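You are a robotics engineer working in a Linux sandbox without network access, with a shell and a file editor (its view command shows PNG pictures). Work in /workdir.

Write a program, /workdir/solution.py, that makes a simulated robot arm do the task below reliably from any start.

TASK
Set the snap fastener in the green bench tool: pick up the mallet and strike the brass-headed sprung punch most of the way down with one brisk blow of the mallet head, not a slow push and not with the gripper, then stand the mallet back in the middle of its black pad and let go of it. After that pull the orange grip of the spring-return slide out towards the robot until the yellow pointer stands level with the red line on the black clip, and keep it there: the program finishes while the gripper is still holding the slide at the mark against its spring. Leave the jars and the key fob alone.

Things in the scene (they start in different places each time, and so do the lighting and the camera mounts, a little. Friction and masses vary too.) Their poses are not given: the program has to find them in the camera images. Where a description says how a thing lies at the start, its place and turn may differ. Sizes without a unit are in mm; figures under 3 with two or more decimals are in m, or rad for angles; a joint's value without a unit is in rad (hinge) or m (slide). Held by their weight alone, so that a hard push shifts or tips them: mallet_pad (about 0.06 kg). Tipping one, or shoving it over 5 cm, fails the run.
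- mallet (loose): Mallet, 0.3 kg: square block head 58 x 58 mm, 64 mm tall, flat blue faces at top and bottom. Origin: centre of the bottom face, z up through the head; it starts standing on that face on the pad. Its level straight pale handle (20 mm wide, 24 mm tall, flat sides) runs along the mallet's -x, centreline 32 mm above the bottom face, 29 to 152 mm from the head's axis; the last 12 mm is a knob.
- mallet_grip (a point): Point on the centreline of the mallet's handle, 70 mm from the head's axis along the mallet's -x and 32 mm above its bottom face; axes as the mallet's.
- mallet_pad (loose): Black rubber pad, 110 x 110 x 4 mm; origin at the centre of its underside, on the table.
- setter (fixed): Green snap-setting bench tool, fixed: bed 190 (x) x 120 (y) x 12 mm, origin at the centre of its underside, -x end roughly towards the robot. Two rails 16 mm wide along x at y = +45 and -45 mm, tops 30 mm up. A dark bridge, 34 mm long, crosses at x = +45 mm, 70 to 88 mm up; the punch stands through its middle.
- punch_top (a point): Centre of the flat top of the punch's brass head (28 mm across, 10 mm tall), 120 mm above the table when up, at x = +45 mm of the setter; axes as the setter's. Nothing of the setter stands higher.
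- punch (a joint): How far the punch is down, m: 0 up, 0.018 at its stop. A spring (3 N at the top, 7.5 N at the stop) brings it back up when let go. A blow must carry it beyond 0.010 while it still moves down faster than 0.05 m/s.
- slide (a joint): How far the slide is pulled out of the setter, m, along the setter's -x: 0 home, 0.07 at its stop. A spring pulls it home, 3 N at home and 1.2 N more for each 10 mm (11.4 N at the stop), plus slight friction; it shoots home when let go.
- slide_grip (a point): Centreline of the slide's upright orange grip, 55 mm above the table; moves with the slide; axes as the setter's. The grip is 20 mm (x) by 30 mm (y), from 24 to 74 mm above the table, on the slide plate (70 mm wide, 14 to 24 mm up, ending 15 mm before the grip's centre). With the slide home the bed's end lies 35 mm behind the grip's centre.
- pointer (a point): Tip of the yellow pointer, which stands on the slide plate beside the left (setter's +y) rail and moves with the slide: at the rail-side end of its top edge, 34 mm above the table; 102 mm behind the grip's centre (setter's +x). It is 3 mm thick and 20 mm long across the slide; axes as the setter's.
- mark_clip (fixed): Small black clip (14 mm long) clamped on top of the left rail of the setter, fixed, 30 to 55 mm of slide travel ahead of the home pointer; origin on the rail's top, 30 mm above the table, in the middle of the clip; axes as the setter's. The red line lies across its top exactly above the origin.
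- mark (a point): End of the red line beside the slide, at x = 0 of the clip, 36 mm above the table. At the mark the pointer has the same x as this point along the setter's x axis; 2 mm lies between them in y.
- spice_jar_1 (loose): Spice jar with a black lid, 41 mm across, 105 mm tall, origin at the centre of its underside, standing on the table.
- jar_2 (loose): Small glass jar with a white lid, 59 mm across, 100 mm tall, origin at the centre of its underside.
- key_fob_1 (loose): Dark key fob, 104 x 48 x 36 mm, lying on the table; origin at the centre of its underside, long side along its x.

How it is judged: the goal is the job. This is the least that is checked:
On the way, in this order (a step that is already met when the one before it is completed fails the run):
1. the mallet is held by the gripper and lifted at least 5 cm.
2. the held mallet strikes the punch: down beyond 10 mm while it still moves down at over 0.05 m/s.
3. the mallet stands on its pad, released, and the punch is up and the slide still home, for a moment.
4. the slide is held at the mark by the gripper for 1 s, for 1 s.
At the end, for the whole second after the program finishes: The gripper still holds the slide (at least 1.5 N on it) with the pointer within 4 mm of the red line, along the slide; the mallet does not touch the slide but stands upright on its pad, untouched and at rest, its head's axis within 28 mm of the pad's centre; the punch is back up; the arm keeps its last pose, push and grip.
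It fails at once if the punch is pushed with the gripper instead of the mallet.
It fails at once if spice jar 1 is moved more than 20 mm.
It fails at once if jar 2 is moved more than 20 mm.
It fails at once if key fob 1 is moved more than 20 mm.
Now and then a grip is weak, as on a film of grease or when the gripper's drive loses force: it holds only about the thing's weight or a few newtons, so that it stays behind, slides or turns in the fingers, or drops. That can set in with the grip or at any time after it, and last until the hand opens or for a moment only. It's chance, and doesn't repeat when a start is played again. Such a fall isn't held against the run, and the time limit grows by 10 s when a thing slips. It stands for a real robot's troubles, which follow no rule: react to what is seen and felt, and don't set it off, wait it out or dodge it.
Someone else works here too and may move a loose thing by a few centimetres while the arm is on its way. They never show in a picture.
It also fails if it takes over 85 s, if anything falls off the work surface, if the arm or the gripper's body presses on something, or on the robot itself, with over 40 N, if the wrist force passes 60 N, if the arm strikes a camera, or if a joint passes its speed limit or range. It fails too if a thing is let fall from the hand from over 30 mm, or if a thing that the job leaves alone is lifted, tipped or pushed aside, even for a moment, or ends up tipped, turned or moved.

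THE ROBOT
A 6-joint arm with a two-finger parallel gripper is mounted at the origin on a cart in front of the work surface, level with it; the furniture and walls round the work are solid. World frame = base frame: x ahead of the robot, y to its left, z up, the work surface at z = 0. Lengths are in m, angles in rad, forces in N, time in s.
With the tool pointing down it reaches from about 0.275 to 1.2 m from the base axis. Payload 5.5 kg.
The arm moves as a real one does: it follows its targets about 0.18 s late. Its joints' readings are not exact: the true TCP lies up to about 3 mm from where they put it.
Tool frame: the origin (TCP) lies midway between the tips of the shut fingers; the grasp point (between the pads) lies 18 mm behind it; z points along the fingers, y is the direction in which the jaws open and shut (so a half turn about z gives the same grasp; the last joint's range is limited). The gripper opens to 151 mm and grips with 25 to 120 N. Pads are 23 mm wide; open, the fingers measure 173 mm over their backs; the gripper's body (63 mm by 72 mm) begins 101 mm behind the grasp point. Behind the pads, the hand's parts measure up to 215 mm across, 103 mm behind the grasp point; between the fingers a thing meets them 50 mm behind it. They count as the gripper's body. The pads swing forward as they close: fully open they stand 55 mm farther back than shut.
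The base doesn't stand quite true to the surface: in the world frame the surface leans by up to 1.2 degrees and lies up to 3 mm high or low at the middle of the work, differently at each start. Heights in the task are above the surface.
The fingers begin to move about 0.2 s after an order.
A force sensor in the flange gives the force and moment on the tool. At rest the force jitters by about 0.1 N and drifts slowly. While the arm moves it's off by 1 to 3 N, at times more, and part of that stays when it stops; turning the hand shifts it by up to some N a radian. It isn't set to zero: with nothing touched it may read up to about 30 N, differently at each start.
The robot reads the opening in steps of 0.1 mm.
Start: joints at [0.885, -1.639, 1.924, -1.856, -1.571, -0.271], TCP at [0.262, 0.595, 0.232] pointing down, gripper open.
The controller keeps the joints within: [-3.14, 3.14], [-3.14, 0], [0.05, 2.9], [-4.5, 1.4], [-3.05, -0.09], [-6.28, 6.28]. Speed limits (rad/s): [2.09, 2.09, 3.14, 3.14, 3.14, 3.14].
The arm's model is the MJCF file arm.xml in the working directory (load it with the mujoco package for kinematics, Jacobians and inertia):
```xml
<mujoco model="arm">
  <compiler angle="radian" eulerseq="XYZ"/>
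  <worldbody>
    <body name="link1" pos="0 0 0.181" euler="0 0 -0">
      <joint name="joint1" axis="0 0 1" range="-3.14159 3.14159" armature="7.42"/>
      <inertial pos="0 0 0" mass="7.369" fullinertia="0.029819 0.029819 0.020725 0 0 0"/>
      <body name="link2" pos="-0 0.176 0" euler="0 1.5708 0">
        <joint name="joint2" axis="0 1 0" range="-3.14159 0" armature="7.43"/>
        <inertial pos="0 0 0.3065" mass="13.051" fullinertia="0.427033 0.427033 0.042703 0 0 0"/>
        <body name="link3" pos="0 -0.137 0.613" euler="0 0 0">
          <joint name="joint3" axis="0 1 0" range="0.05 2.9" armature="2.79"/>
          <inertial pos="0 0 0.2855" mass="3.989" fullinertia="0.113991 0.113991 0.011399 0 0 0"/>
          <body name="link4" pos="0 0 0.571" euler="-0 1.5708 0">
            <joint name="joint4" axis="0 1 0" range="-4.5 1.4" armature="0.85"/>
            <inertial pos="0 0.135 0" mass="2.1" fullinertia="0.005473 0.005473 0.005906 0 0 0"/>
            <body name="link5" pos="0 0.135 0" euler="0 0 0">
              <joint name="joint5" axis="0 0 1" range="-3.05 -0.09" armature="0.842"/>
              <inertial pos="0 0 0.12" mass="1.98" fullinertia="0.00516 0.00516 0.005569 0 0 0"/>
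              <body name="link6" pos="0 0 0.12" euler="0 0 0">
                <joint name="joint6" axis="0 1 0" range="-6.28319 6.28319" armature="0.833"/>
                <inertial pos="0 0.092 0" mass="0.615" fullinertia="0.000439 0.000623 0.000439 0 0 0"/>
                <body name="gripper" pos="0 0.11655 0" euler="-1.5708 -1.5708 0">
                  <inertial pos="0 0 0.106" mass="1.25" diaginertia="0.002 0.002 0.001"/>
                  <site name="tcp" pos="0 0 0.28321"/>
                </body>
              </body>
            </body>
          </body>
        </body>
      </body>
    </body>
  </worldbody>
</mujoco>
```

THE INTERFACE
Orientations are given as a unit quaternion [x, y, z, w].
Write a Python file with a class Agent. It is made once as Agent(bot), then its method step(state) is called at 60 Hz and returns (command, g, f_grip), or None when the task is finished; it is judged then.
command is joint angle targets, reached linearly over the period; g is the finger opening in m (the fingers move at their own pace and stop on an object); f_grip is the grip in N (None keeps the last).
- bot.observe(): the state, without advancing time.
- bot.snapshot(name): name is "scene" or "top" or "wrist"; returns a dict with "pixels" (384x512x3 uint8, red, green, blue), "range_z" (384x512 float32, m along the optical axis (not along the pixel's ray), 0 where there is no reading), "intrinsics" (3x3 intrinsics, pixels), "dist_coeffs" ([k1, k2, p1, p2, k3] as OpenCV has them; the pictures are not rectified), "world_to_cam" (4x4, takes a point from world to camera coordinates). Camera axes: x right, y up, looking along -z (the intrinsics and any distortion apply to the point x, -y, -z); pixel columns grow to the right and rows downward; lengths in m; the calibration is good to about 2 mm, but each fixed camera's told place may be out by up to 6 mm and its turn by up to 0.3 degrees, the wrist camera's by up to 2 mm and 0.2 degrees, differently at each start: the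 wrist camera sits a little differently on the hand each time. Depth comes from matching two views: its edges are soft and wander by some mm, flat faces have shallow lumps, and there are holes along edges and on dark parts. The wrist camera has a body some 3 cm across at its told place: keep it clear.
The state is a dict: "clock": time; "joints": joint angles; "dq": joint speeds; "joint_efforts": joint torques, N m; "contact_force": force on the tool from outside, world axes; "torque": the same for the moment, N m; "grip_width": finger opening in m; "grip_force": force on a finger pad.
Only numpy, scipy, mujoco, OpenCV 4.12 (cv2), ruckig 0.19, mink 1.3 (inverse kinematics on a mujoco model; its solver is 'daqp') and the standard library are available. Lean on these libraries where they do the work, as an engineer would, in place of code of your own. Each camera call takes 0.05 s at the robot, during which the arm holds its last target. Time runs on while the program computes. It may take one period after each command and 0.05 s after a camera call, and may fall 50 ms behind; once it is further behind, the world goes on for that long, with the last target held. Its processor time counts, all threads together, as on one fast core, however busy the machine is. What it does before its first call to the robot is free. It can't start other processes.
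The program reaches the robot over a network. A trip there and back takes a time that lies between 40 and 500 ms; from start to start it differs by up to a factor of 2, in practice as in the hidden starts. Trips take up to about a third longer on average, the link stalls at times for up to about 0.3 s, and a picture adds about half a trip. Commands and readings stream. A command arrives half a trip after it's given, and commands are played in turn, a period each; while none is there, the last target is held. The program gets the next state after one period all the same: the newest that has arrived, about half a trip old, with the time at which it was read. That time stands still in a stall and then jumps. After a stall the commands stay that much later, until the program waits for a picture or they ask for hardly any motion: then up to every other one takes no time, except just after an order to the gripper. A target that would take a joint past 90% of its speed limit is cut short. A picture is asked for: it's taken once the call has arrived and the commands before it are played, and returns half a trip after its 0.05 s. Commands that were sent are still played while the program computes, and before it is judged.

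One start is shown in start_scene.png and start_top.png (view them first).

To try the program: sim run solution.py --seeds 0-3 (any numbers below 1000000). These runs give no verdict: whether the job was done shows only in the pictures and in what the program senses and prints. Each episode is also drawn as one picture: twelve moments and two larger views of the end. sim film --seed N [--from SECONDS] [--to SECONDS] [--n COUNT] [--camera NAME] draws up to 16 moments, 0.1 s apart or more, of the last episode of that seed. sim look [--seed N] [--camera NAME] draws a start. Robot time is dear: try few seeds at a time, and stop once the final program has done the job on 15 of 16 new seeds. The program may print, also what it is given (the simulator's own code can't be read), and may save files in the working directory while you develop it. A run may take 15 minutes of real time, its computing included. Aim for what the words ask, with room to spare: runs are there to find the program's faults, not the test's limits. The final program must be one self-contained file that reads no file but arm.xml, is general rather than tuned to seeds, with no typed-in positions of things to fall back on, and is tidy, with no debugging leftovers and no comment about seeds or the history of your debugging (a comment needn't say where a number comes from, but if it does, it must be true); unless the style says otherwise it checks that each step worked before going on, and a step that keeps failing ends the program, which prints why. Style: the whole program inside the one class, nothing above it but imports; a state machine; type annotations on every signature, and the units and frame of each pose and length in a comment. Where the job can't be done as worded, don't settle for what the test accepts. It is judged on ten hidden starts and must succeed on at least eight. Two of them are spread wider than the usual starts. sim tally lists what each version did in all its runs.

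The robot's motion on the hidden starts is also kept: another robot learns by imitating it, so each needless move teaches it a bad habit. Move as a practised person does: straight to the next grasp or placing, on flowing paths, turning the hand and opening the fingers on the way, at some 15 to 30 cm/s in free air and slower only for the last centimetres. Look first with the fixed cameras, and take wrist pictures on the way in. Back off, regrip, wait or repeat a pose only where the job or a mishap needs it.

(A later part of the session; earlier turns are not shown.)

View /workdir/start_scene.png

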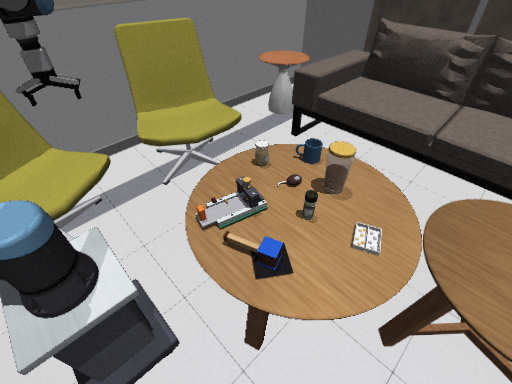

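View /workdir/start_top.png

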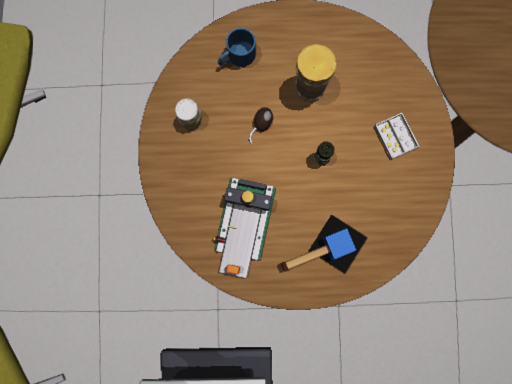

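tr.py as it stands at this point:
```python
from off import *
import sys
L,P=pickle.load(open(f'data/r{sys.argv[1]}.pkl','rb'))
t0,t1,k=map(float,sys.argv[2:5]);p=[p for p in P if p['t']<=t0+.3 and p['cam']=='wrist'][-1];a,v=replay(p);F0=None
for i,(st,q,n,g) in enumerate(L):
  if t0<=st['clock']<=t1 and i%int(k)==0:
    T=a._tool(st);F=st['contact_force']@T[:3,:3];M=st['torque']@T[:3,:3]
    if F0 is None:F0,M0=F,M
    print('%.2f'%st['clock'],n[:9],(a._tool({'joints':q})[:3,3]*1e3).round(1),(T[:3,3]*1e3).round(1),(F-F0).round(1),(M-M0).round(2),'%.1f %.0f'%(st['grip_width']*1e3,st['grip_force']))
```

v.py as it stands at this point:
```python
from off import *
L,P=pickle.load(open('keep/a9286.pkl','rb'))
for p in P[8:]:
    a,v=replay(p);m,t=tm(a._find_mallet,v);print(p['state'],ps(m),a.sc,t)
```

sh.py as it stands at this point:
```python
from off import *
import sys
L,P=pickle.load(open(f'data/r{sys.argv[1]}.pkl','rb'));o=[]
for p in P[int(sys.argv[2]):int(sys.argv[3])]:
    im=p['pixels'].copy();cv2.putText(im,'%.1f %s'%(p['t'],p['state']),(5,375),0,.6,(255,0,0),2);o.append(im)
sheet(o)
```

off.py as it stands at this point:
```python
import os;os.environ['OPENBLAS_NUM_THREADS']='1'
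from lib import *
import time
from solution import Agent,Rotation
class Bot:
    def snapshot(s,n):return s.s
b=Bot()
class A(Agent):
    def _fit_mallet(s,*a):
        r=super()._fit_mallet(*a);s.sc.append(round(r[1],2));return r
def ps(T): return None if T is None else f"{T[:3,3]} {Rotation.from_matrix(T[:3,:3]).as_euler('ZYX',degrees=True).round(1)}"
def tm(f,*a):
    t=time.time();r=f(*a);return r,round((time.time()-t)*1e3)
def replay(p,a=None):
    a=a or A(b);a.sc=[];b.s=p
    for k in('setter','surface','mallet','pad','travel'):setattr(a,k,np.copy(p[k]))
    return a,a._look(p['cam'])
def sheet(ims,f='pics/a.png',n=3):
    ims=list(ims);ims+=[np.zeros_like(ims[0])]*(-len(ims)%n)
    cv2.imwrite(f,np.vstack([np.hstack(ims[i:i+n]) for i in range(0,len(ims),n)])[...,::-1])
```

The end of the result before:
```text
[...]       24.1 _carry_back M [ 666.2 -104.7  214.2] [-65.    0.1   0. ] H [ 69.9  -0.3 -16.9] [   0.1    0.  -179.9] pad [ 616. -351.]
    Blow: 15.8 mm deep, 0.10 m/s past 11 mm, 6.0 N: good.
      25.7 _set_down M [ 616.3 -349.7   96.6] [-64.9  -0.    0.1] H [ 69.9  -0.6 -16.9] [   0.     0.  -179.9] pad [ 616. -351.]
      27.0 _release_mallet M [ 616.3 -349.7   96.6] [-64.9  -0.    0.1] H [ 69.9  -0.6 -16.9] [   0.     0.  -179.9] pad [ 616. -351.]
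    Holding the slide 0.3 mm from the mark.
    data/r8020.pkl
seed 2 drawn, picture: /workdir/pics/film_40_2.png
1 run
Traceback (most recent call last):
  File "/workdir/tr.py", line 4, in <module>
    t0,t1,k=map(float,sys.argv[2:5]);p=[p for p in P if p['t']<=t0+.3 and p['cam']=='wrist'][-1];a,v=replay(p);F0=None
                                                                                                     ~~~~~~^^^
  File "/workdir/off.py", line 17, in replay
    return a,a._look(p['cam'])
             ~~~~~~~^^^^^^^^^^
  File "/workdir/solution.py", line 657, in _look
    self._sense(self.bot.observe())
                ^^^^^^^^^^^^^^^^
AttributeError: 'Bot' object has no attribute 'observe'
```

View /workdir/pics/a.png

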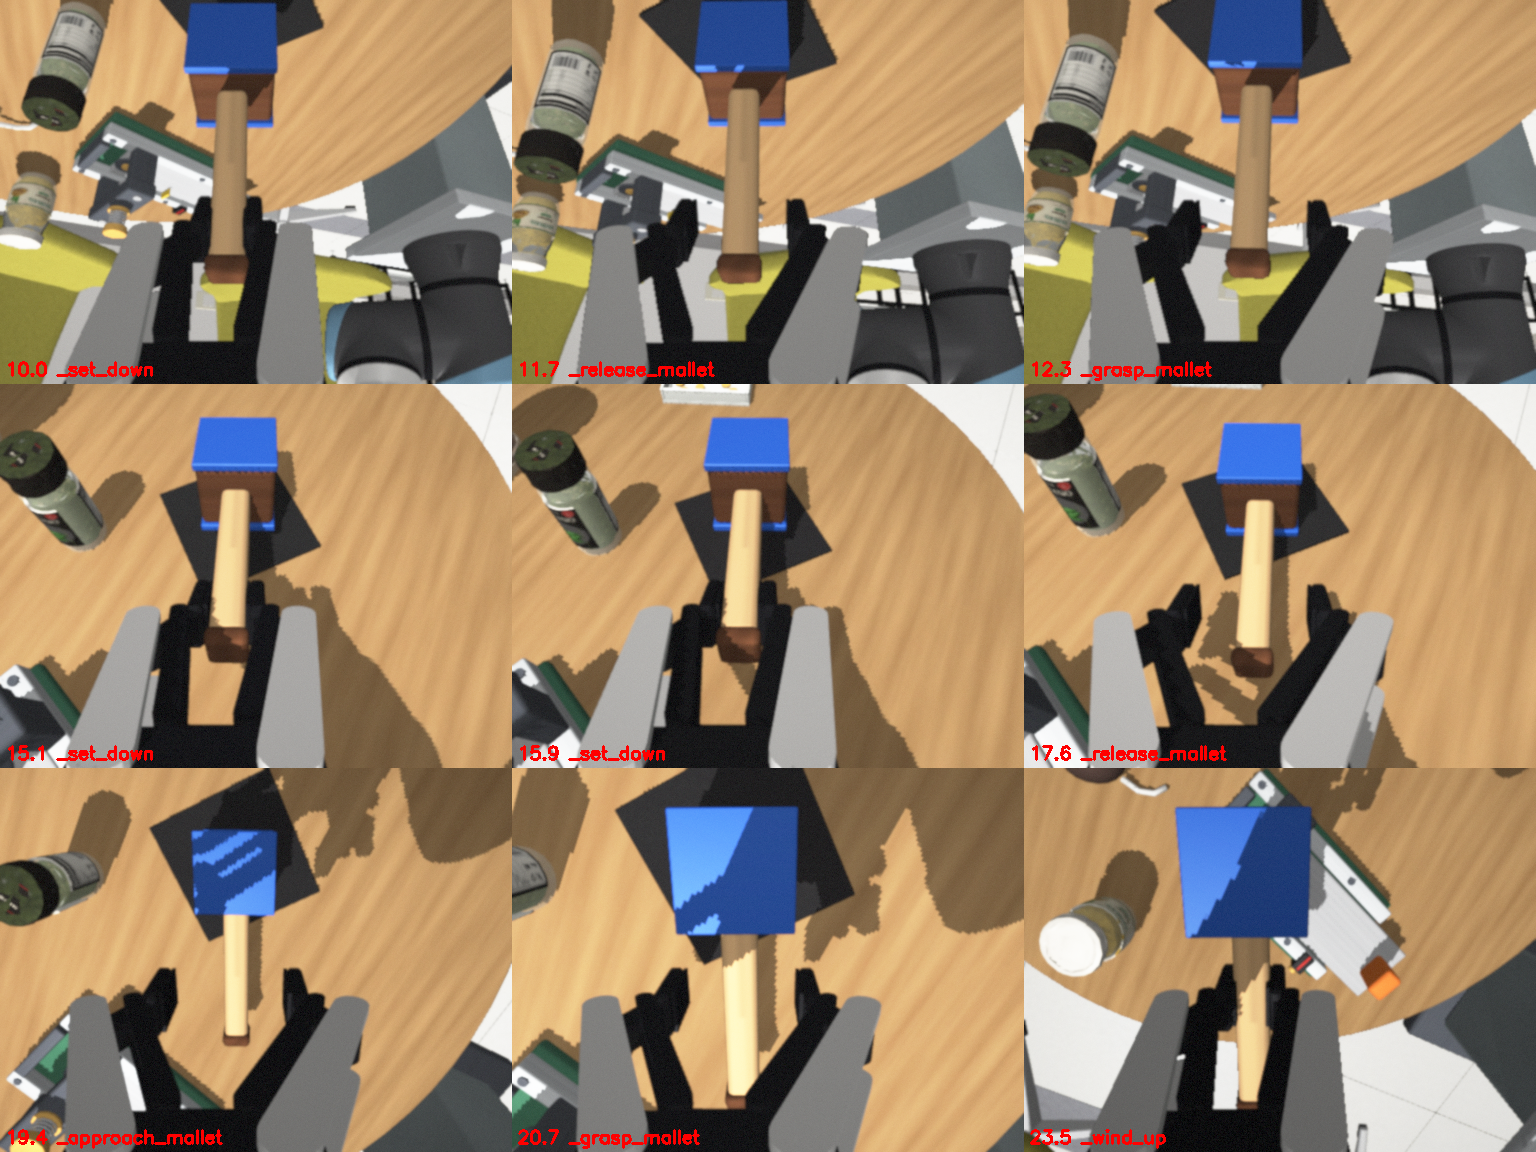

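```bash
cd /workdir; sed -i "s/    def snapshot(s,n):return s.s/&\n    def observe(s):return {'clock':0}/" off.py; python tr.py 4184 4.2 8.9 14; cat > v.py <<'E'
from off import *
L,P=pickle.load(open('data/r4184.pkl','rb'))
for p in P[2:5]:
    a,v=replay(p);m,t=tm(a._find_mallet,v);print(p['t'],p['state'],ps(m),a.sc,t,ps(v.surface))
E
python v.py; python sh.py 4184 2 8
```

View /workdir/pics/a.png

```bash
cd /workdir; sed -n 1,460p solution.py
```

```text
4.82 _grasp_ma [ 524.1 -215.5  135.3] [ 523.9 -215.2  136. ] [0. 0. 0.] [0. 0. 0.] 64.0 0
5.06 _grasp_ma [ 524.7 -217.9  131.1] [ 524.  -215.3  135.6] [-0.4 -0.4  0.3] [0.02 0.01 0.  ] 64.0 0
5.29 _grasp_ma [ 525.8 -222.2  123.4] [ 524.3 -216.3  134.1] [ 0.6 -0.2 -0.2] [-0.    0.02 -0.02] 64.0 0
5.52 _grasp_ma [ 526.9 -226.6  115.5] [ 525.1 -219.3  128.6] [ 0.9 -0.3 -0. ] [ 0.03  0.08 -0.03] 64.0 0
5.76 _grasp_ma [ 528.1 -231.1  107.6] [ 526.2 -223.7  120.7] [ 1.4 -1.2 -0.8] [ 0.09  0.09 -0.02] 64.0 0
5.98 _grasp_ma [ 529.3 -235.5   99.8] [ 527.3 -227.9  113.2] [ 2.7 -2.5 -0.2] [ 0.15  0.13 -0.02] 64.0 0
6.21 _grasp_ma [ 530.4 -239.9   91.6] [ 528.4 -232.1  105.8] [ 2.  -2.6  0.2] [ 0.2   0.14 -0.01] 64.0 0
6.46 _grasp_ma [ 531.5 -244.4   82.3] [ 529.6 -236.8   97.3] [ 2.5 -2.5 -0.3] [0.28 0.14 0.01] 64.0 0
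6.69 _grasp_ma [ 532.6 -249.    70.4] [ 530.8 -241.3   88.8] [ 3.2 -3.9  0.2] [ 0.32  0.16 -0.  ] 64.0 0
6.92 _grasp_ma [ 532.9 -252.9   42.7] [ 531.9 -245.9   78.8] [ 3.2 -4.4 -0.9] [0.38 0.12 0.03] 64.0 0
7.15 _grasp_ma [ 532.6 -254.1   23.1] [ 533.  -250.5   64.2] [ 2.8 -6.2 -0.9] [0.41 0.11 0.06] 64.0 0
7.75 _grasp_ma [ 532.8 -252.5   22.2] [ 532.6 -254.1   22.6] [ 2.5 -5.7 -0.1] [0.43 0.06 0.06] 64.0 0
7.98 _grasp_ma [ 533.2 -247.6   22. ] [ 532.6 -253.9   22.3] [ 2.6 -5.6 -0.1] [0.43 0.07 0.05] 64.0 0
8.21 _grasp_ma [ 533.2 -247.6   22. ] [ 533.  -249.8   22. ] [ 2.6 -5.3 -0.3] [0.32 0.07 0.06] 64.0 0
8.43 _grasp_ma [ 533.2 -247.6   22. ] [ 533.2 -247.9   22. ] [ 2.  -6.4  0.2] [0.3  0.08 0.07] 59.0 0
8.68 _grasp_ma [ 533.2 -247.6   22. ] [ 533.2 -247.6   22. ] [-2.9 -7.3 -4.9] [-0.04 -1.52  0.33] 19.3 17
4.6417 _approach_mallet [ 0.6015 -0.2659  0.037 ] [-10.2  -0.1  -2.8] [0.84] 33 [0.     0.     0.0029] [-0.   0.3 -0.8]
7.6333 _grasp_mallet [ 0.6022 -0.2588  0.0364] [-9.1 -0.2  0. ] [0.96] 29 [0.     0.     0.0054] [-0.   0.5 -0.7]
10.9 _wind_up [ 0.6769 -0.0433  0.2149] [-9.3  0.1  0. ] [0.96] 30 [0.     0.     0.0048] [-0.   0.4 -0.8]
```

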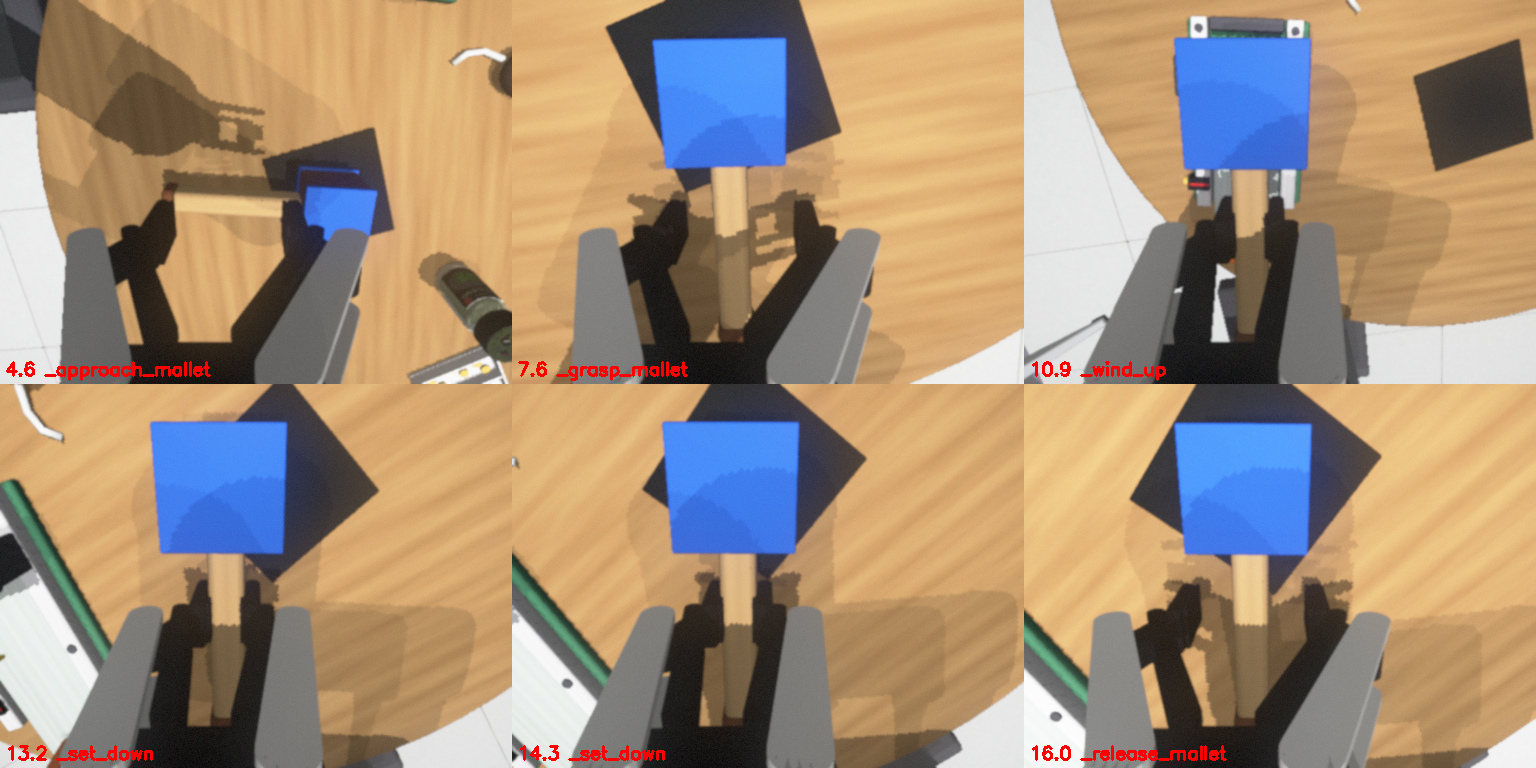

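```text
from collections import Counter, deque
from collections.abc import Callable, Generator, Sequence
from itertools import product
from types import SimpleNamespace
from typing import Any

import cv2
import mink
import mujoco
import numpy as np
import ruckig
from scipy.optimize import least_squares
from scipy.spatial.transform import Rotation


class Agent:
    """Strikes the punch with the mallet, stands the mallet back and holds the slide at the mark.

    A state machine: each state is a generator that yields once per control period and returns
    the name of the next state.

    Units are m, rad, s and N. A pose is a 4x4 matrix. Unless noted, poses and points are in the
    surface frame. The frames:
      surface  the world frame, tilted and raised so that the work surface is z = 0
      tool     origin at the TCP, z along the fingers, y along the jaws, x to the wrist camera
      mallet   origin at the centre of the head, z through the blue faces, handle along -x
      setter   origin on the surface under the slide's grip at home, x towards the punch
    """

    PERIOD = 1 / 60  # s
    MAX_VISITS = 7  # entries into one state before the program gives up

    # Boxes as (centre, half size), m, mallet frame.
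    HEAD = np.array([[0.0, 0.0, 0.0], [0.029, 0.029, 0.032]])
    CORE = np.array([[0.0, 0.0, 0.0], [0.027, 0.027, 0.026]])  # the wood between the blue faces
    HANDLE = np.array([[-0.0845, 0.0, 0.0], [0.0555, 0.010, 0.012]])
    KNOB = np.array([[-0.146, 0.0, 0.0], [0.006, 0.014, 0.016]])
    WOODEN = (CORE, HANDLE, KNOB)
    # Room taken by the part-open fingers, the linkage and the camera; m, tool frame.
    HAND = np.array([[[0.0, 0.0, -0.025], [0.015, 0.046, 0.027]],
                     [[0.0, 0.0, -0.140], [0.035, 0.075, 0.090]],
                     [[0.093, 0.014, -0.224], [0.025, 0.025, 0.025]]])
    GRIP_REACH = 0.070  # m from the head's axis to the usual grip on the handle
    PAD_SETBACK = 0.018  # m from the TCP back to the grasp point
    WRIST_SETBACK = 0.400  # m from the TCP back to the wrist's centre
    WRIST_ROOM = 0.390  # m from the base axis that the wrist of a tilted hand keeps clear
    PAD_SIDE = 0.110  # m, the mallet's pad
    PUNCH_X = 0.175  # m, setter frame
    POINTER_X = 0.102  # m, setter frame, slide at home

    # Heights above the surface, m.
    PAD_TOP = 0.004
    PUNCH_TOP = 0.120
    GRIP_TOP = 0.074
    POINTER_TOP = 0.034
    MARK_TOP = 0.036
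    CRUISE = 0.180  # TCP, travelling empty
    CARRY = 0.185  # the mallet's bottom face, carried and wound up
    MALLET_LOOK = 0.085  # TCP, over the mallet's centre line rather than over the surface
    SLIDE_LOOK = 0.150  # TCP
    SLIDE_HOLD = 0.038  # TCP

    # The arm lags, so the blow's target briefly runs beyond the depth that the head reaches.
    BLOW_TARGET = 0.0225  # m below the punch's top
    BLOW_DWELL = 5  # periods
    BLOW_SPEED = 0.35  # m/s
    BLOW_ACCEL = 5.0  # m/s^2
    SWUNG_MASS = 2.2  # kg, gripper and mallet as the force sensor feels them

    SPEED = 0.28  # m/s in free air
    TURN_RADIUS = 0.2  # m of path that one rad of turning counts for
    MAX_TILT = 0.9  # rad of the tool from pointing down
    OPENING = 0.064  # m between the fingers on the way to a grasp
    MALLET_FORCE = 90.0  # N
    SLIDE_FORCE = 45.0  # N
    SLIDE_LEAD = 0.002  # m; gripping draws the slide out this far instead of pressing it home
    SLIDE_GIVE = 0.0013  # m that arm and fingers yield to the slide's spring
    BUMP = 20.0  # N of unexpected force that stops a move

    # Colour ranges (low, high) in OpenCV's HSV.
    BLUE = ((94, 120, 35), (122, 255, 255))
    BLACK = ((0, 0, 0), (180, 75, 100))
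    WOOD = ((5, 25, 70), (34, 175, 255))
    ORANGE = ((3, 140, 90), (21, 255, 255))
    BRASS = ((13, 80, 90), (36, 255, 255))
    YELLOW = ((20, 90, 80), (38, 255, 255))

    def __init__(self, bot: Any) -> None:
        cv2.setNumThreads(1)
        self.bot = bot
        model = mujoco.MjModel.from_xml_path("arm.xml")
        self.commanded = mink.Configuration(model)
        self.measured = mink.Configuration(model)
        self.ik_task = mink.FrameTask("tcp", "site", position_cost=1.0, orientation_cost=1.0)
        self.opening = self.OPENING  # m
        self.grip_force = self.MALLET_FORCE  # N
        self.sensed: dict[str, Any] = {}
        self.history: deque[dict[str, Any]] = deque(maxlen=600)
        self.pixel_rays: dict[str, np.ndarray] = {}  # camera frame, per m of depth

        self.surface = np.eye(4)  # pose of the surface frame in the world
        self.camera_mount = np.eye(4)  # pose of the wrist camera in the tool frame
        self.jaw_offset = 0.0  # m along tool y at which the wrist camera sees the jaws' middle
        self.start = np.eye(4)  # pose of the tool where it hides nothing from the fixed cameras
        self.mallet = np.eye(4)  # pose, as last seen
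        self.in_hand = np.eye(4)  # pose of the held mallet in the tool frame
        self.setter = np.eye(4)  # pose
        self.pad = np.zeros(2)  # centre (x, y), m
        self.obstacles = np.zeros((0, 3))  # points on everything but the mallet, m
        self.travel = 0.0  # m that the slide has to be pulled out
        self.empty_moment = 0.0  # N m about tool y, with nothing held
        self.blow_time: float | None = None  # s, start of a blow that is yet to be assessed
        self.blow_force = 0.0  # N with which the punch's spring met the last blow
        self.struck = False

        self.states: dict[str, Callable[[], Generator[None, None, str]]] = {
            "survey": self._survey,
            "approach_mallet": self._approach_mallet,
            "grasp_mallet": self._grasp_mallet,
            "wind_up": self._wind_up,
            "strike": self._strike,
            "carry_back": self._carry_back,
            "set_down": self._set_down,
            "release_mallet": self._release_mallet,
            "search_mallet": self._search_mallet,
            "approach_slide": self._approach_slide,
            "grasp_slide": self._grasp_slide,
            "pull_slide": self._pull_slide,
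            "hold_slide": self._hold_slide,
            "return_slide": self._return_slide,
        }
        self.visits: Counter[str] = Counter()
        self.trouble = ""
        self.running = self._survey()

    def step(self, state: dict[str, Any]) -> tuple[np.ndarray, float, float] | None:
        self._sense(state)
        while True:
            try:
                next(self.running)
                return self.commanded.q, self.opening, self.grip_force
            except StopIteration as transition:
                name = transition.value
            if name == "done":
                return None
            self.visits[name] += 1
            if self.visits[name] > self.MAX_VISITS:
                print(f"Giving up at {name}: {self.trouble}.")
                return None
            self.running = self.states[name]()

    def _sense(self, state: dict[str, Any]) -> None:
        """Keeps a reading if it is newer than the last."""
        if not self.history or state["clock"] > self.sensed["clock"]:
            self.sensed = state
            self.history.append(state)

    def _retry(self, name: str, trouble: str) -> str:
        """Reports what went wrong and passes on the state that deals with it."""
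        self.trouble = trouble
        print(f"{self.sensed['clock']:.1f} s: {trouble}; next: {name}")
        return name

    # ---------------------------------------------------------------- states: the mallet

    def _survey(self) -> Generator[None, None, str]:
        """Finds the surface, the setter, the mallet and its pad with a fixed camera."""
        self.commanded.update(self.sensed["joints"])
        self.surface = np.eye(4)
        self.camera_mount = np.linalg.inv(self.bot.snapshot("wrist")["world_to_cam"] @ self._tool())
        for camera in ("top", "scene"):
            view = self._look(camera)
            mallet, setter = self._find_mallet(view), self._find_setter(view)
            if mallet is not None and setter is not None:
                self.surface, self.mallet, self.setter = view.surface, mallet, setter
                self.pad = self._find_pad(view, mallet[:2, 3])
                points = view.points[view.valid & (abs(view.points[..., 2] - 0.115) < 0.1)]  # m
                local = self._apply(np.linalg.inv(mallet), points)  # m, mallet frame
                self.obstacles = points[self._distance(local, (self.HEAD, *self.WOODEN)) > 0.02]
                self.start = self._tool()
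                return "approach_mallet"
        yield
        return self._retry("survey", "the fixed cameras do not show both mallet and setter")

    def _approach_mallet(self) -> Generator[None, None, str]:
        """Goes to just above the handle and measures the mallet with the wrist camera."""
        grasp = self.mallet @ self._choose_grasp()  # tool pose
        over = self._apply(self.mallet, [-0.055, 0.0, 0.0])  # m; has head and handle in view
        over[2] = max(over[2], self._mallet_corners(self.mallet)[:, 2].max() - 0.032)
        over[2] += self.MALLET_LOOK
        self.opening = self.OPENING
        yield from self._travel(self._pointing_down(over, self._yaw(grasp)))
        view = self._look("wrist")
        if not self._see_mallet(view):
            return self._retry("search_mallet", "the mallet is not under the hand")
        if np.linalg.norm(self.mallet[:2, 3] - self.pad) < self.PAD_SIDE:
            shift = self._find_pad(view, self.pad) - self.pad  # m
            self.pad = self.pad + shift
            if self.visits["approach_mallet"] == 1 and np.linalg.norm(shift) < 0.016:
                # So small a shift is the fixed camera's error, which holds for all that it saw.
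                self.setter[:2, 3] += shift
                self.obstacles[:, :2] += shift
        self.in_hand = np.linalg.inv(self._choose_grasp())
        return "grasp_mallet"

    def _grasp_mallet(self) -> Generator[None, None, str]:
        """Goes down to the mallet, makes sure that it is still there, and grips it."""
        grasp = self.mallet @ np.linalg.inv(self.in_hand)  # tool pose
        by_head = abs(self.in_hand[1, 0]) > 0.5
        self.opening = self.OPENING + 0.025 * by_head
        if not (yield from self._descend(grasp, 0.05)):
            return self._retry("approach_mallet", "the hand met something above the mallet")
        if not self._see_mallet(self._look("wrist")):
            return self._retry("approach_mallet", "the mallet is not between the fingers")
        grasp = self.mallet @ np.linalg.inv(self.in_hand)
        if not self._close_to(self._tool(), grasp, 0.025, 0.3):
            return self._retry("approach_mallet", "the mallet has moved")
        if not self._close_to(self._tool(), grasp, 0.005, 0.08):
            yield from self._move([grasp])
        if not (yield from self._grip(self.MALLET_FORCE)):
            return self._retry("release_mallet", "the grip on the mallet is not firm")
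        apart = [s for s in self.history if s["grip_width"] > self.sensed["grip_width"] + 0.02]
        self.empty_moment = np.median([self._moment(s) for s in apart[-12:] or [self.sensed]])
        return "wind_up" if self._fit_to_strike() and not self.struck else "carry_back"

    def _wind_up(self) -> Generator[None, None, str]:
        """Lifts the mallet over the punch and measures how it lies in the hand."""
        start, standing = self._tool(), self._mallet_grounded()
        goal = self._over_punch(self.CARRY)  # tool pose
        arrived = yield from self._move(
            [self._at_height(start, goal[2, 3]), goal],
            stop=lambda: self._grip_lost() or (standing and self._head_stays(start)))
        view = self._look("wrist")
        if not self._see_held_mallet(view):
            return self._retry("search_mallet", "the mallet has slipped out of the fingers")
        if self._mallet_grounded() and self.mallet[2, 2] > np.cos(0.7):
            return self._retry("release_mallet", "the mallet stayed behind")
        if not self._fit_to_strike() or self._grip_lost():
            return self._retry("carry_back", "the mallet has slipped in the fingers")
        if not arrived:
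            return self._retry("wind_up", "the grip faltered for a moment")
        self._refine_setter(view)
        self.jaw_offset = float(np.clip(self.in_hand[1, 3], -0.003, 0.003))
        return "strike"

    def _strike(self) -> Generator[None, None, str]:
        """One blow straight down, whose rebound runs on into the way back."""
        self.blow_time = self.sensed["clock"]
        bottom = self._over_punch(self.PUNCH_TOP - self.BLOW_TARGET)  # tool pose
        clear = self._over_punch(self.PUNCH_TOP + 0.015)  # tool pose
        yield from self._move([clear, bottom], self.BLOW_SPEED, self.BLOW_ACCEL)
        for _ in range(self.BLOW_DWELL):
            yield
        yield from self._move([clear], self.BLOW_SPEED, self.BLOW_ACCEL, ends=(0.0, self.SPEED))
        return "carry_back"

    def _carry_back(self) -> Generator[None, None, str]:
        """Carries the mallet to a little above its pad."""
        rebounding = self.blow_time is not None
        if rebounding or not self._hand_empty():
            here = self._tool()
            goal = self._over_pad(self._placing_rotation(), 0.05)  # tool pose
            held = here @ self.in_hand  # pose of the mallet
            gap = self._mallet_corners(held)[:, 2].min()  # m above the surface
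            path = [goal]
            if np.linalg.norm(held[:2, 3] - self.pad) > 0.08:
                path = [self._at_height(here, here[2, 3] + max(self.CARRY - gap, 0.0)),
                        self._over_pad(goal[:3, :3], self.CARRY), goal]
            elif gap < 0.03:
                path = [self._at_height(here, here[2, 3] + 0.07), goal]
            bumped = self._bump_guard()
            if not (yield from self._move(path, ends=(self.SPEED * rebounding, 0.0),
                                          stop=lambda: self._hand_empty() or bumped())):
                yield from (self._settle() if self._hand_empty() else self._back_off())
        if rebounding:
            self._assess_blow()
        if self._hand_empty():
            self.mallet = self._tool() @ self.in_hand
            self._doubt_blow()
            return self._retry("search_mallet", "the mallet has dropped")
        return "set_down"

    def _set_down(self) -> Generator[None, None, str]:
        """Measures the pad and the held mallet, and stands the one in the middle of the other."""
        view, before = self._look("wrist"), self.in_hand
        if not (self._see_held_mallet(view) and self._close_to(before, self.in_hand, 0.003, 0.05)):
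            self._doubt_blow()
        self.pad = self._find_pad(view, self.pad)
        rotation = self._placing_rotation()
        levelled = self._over_pad(rotation, 0.03)  # tool pose
        if not self._close_to(self._tool(), levelled, np.inf, 0.1):
            # A mallet that has turned in the fingers may turn further while it is levelled.
            yield from self._move([levelled])
            self._see_held_mallet(self._look("wrist"))
        if self._hand_empty():
            return self._retry("search_mallet", "the mallet has dropped")
        yield from self._move([self._over_pad(rotation, 0.015), self._over_pad(rotation, 0.0002)],
                              0.12, 0.35, stop=self._bump_guard())
        yield from self._settle(0.004)
        return "release_mallet"

    def _release_mallet(self) -> Generator[None, None, str]:
        """Lets go and checks how the mallet stands."""
        if not (yield from self._open(max(self.OPENING, self.sensed["grip_width"] + 0.03))):
            return self._retry("release_mallet", "the fingers do not open")
        view = self._look("wrist")
        if not self._see_mallet(view):
            return self._retry("search_mallet", "the mallet is not seen after letting go")
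        if self.struck and self._mallet_on_pad():
            return "approach_slide"
        if self.struck:
            self.trouble = "the mallet does not stand in the middle of its pad"
        grasp = self._choose_grasp()  # tool pose, mallet frame
        self.in_hand = np.linalg.inv(grasp)
        return "grasp_mallet" if self._lined_up(self.mallet @ grasp) else "approach_mallet"

    def _search_mallet(self) -> Generator[None, None, str]:
        """Looks for a lost mallet with every camera, moving the arm aside if none shows it."""
        if not self._grip_lost():
            return self._retry("carry_back", "the fingers still hold something")
        yield from self._open(max(self.opening, self.OPENING))
        for camera in ("wrist", "top", "scene"):
            if self._see_mallet(self._look(camera)):
                placed = camera == "wrist" and self.struck and self._mallet_on_pad()
                return "release_mallet" if placed else "approach_mallet"
        here = self._tool()
        aside = (here[:3, 3] + self.start[:3, 3]) / 2  # m
        yield from self._travel(self._pointing_down([*aside[:2], self.start[2, 3]], self._yaw(here)))
        return self._retry("search_mallet", "no camera shows the mallet")

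    # ---------------------------------------------------------------- states: the slide

    def _approach_slide(self) -> Generator[None, None, str]:
        """Measures the grip and the mark from above, and lowers the fingers round the grip."""
        # A little to the left of the grip, the fingers do not hide the clip.
        over = self._apply(self.setter, [0.0, 0.025, self.SLIDE_LOOK])  # m
        self.opening = max(self.opening, self.OPENING)
        yield from self._travel(self._pointing_down(over, self._yaw(self._on_slide(0.0))))
        view = self._look("wrist")
        if not self._refine_setter(view):
            return self._retry("approach_slide", "the slide's grip is not seen")
        # If the clip is hidden, the least possible travel brings it into view.
        self.travel = self._gap_to_mark(view, 0.0) or 0.03
        if not (yield from self._descend(self._on_slide(self.SLIDE_LEAD), 0.06)):
            return self._retry("approach_slide", "the hand met something above the slide")
        return "grasp_slide"

    def _grasp_slide(self) -> Generator[None, None, str]:
        """Grips with one finger behind the slide's grip and one in front of it."""
        if not (yield from self._grip(self.SLIDE_FORCE)):
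            return self._retry("return_slide", "the grip on the slide is not firm")
        return "pull_slide"

    def _pull_slide(self) -> Generator[None, None, str]:
        """Pulls the slide out by the measured travel."""
        goal = self._on_slide(self.travel + self.SLIDE_GIVE)  # tool pose
        if (yield from self._move([goal], 0.12, 0.4, stop=self._grip_lost)):
            yield from self._settle()
        if self._grip_lost():
            return self._retry("return_slide", "the grip gave way during the pull")
        return "hold_slide"

    def _hold_slide(self) -> Generator[None, None, str]:
        """Holds still, checking the pointer against the red line before and after."""
        for tolerance, duration in ((0.002, 1.6), (0.0025, 0.1)):  # m, s
            gap = self._gap_to_mark(self._look("wrist"), self.travel)  # m
            if gap is None:
                return self._retry("return_slide", "the pointer is not seen near the red line")
            if abs(gap) > tolerance:
                self.travel = float(np.clip(self.travel + gap, 0.02, 0.064))
                return self._retry("pull_slide", f"the pointer is {gap * 1e3:.1f} mm off the mark")
            if (yield from self._wait(self._grip_lost, duration)):
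                return self._retry("return_slide", "the grip gave way at the mark")
        print(f"Holding the slide {abs(gap) * 1e3:.1f} mm from the mark.")
        return "done"

    def _return_slide(self) -> Generator[None, None, str]:
        """Takes the slide home and opens the hand, ready to grip afresh."""
        if self._hand_empty():
            return "approach_slide"
        yield from self._move([self._on_slide(self.SLIDE_LEAD)], 0.12, 0.4, stop=self._bump_guard())
        yield from self._open(0.04)
        return "grasp_slide"

    # ---------------------------------------------------------------- where the tool has to go

    def _choose_grasp(self) -> np.ndarray:
        """Tool pose in the mallet frame: the usual grip, or one that can right a fallen mallet."""
        options = []  # (penalty, tool pose)
        back = self._pose(np.eye(3), [0.0, 0.0, self.PAD_SETBACK])
        for reach, pitch in ((self.GRIP_REACH, 0.0), (0.095, 0.0), (0.12, 0.0),
                             (0.095, 0.4), (0.115, -0.4), (0.118, 0.8)):  # m, rad
            lean = self._pose(Rotation.from_euler("y", pitch).as_matrix(), np.zeros(3))
            grasp = self._pointing_down([-reach, 0.0, 0.0], 0.0) @ lean @ back
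            options.append((8 * (reach - self.GRIP_REACH) + 0.2 * abs(pitch), grasp))
        # A mallet on its side is taken by an upper edge of its head, the jaws along the handle.
        for roll, yaw in product((-np.pi / 4, np.pi / 4), (-np.pi / 2, np.pi / 2)):
            lean = self._pose(Rotation.from_euler("x", roll).as_matrix(), np.zeros(3))
            options.append((0.6, lean @ self._pointing_down([0.0, 0.0, 0.016], yaw)))

        heading = self._tool()[:3, 0]
        costs = []
        for penalty, grasp in options:
            tool = self.mallet @ grasp
            tilt = np.arccos(np.clip(-tool[2, 2], -1.0, 1.0))  # rad
            costs.append(penalty + tilt ** 2 + self._crowding(tool) - 0.05 * tool[:3, 0] @ heading)
        return options[int(np.argmin(costs))][1]

    def _crowding(self, tool: np.ndarray) -> float:
        """Cost of a tool pose: 0 if the hand is clear of things and the wrist of the arm's base."""
        wrist = np.linalg.norm(self._backed_off(tool, self.WRIST_SETBACK)[:2, 3])  # m from the base
        room = min(self.WRIST_ROOM, np.linalg.norm(tool[:2, 3]) - 0.01)  # m
        return self._overlap(tool, self.HAND) + 50 * max(room - wrist, 0.0)

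    def _overlap(self, pose: np.ndarray, boxes: Sequence[np.ndarray]) -> float:
        """Cost, 0 to 2, of the obstacles within `boxes` (m, in the frame at `pose`)."""
        local = self._apply(np.linalg.inv(pose), self.obstacles)
        hits = sum(np.all(abs(local - centre) < half, axis=1).sum() for centre, half in boxes)
        return float(np.clip((hits - 3) / 20, 0.0, 2.0))

    def _over_punch(self, height: float) -> np.ndarray:
        """Tool pose that has the mallet's bottom face level over the punch at `height` (m)."""
        centre = self._apply(self.setter, [self.PUNCH_X, 0.0, height + self.HEAD[1, 2]])  # m
        rotation = self._levelling_rotation()
        return self._pose(rotation, centre - rotation @ self.in_hand[:3, 3])

    def _over_pad(self, rotation: np.ndarray, gap: float) -> np.ndarray:
        """Tool pose that has the head over the pad's centre and the mallet `gap` (m) above it."""
        mallet = self._pose(rotation, np.zeros(3)) @ self.in_hand  # relative to the TCP
        lowest = min(self._mallet_corners(mallet)[:, 2].min(), -0.006)  # m
        return self._pose(rotation, [*(self.pad - mallet[:2, 3]), self.PAD_TOP + gap - lowest])

    def _levelling_rotation(self) -> np.ndarray:
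        """Tool rotation that has the held mallet as nearly upright as the tilt limit allows."""
        down = self._pointing_down(np.zeros(3), self._yaw(self._tool()))[:3, :3]
        turn = self._turn_between(down @ self.in_hand[:3, 2], [0.0, 0.0, 1.0])
        return (turn ** min(1.0, self.MAX_TILT / (turn.magnitude() + 1e-9))).as_matrix() @ down

    def _placing_rotation(self) -> np.ndarray:
        """The levelling rotation, turned about the vertical if hand or handle lacks room at the pad."""
        level = self._levelling_rotation()
        handle = [box + [[0.0], [0.006]] for box in (self.HANDLE, self.KNOB)]  # m, mallet frame
        options = []  # (cost, tool rotation)
        for turn in sorted(np.linspace(-2.4, 2.4, 25), key=abs):  # rad
            tool = self._over_pad(Rotation.from_euler("z", turn).as_matrix() @ level, 0.0)
            cost = self._crowding(tool) + self._overlap(tool @ self.in_hand, handle)
            options.append((cost, tool[:3, :3]))
            if cost == 0.0:
                break
        return min(options, key=lambda option: option[0])[1]

    def _on_slide(self, travel: float) -> np.ndarray:
        """Tool pose on the slide's grip, pulled out by `travel` (m), jaws along the slide."""
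        side = np.copysign(np.pi / 2, self._tool()[:3, 0] @ self.setter[:3, 1])  # rad
        point = self._apply(self.setter, [-travel, 0.0, self.SLIDE_HOLD])  # m
        jaws = self._pointing_down(point, self._yaw(self.setter) + side)  # pose
        return jaws @ self._pose(np.eye(3), [0.0, -self.jaw_offset, 0.0])

    # ---------------------------------------------------------------- checks
```

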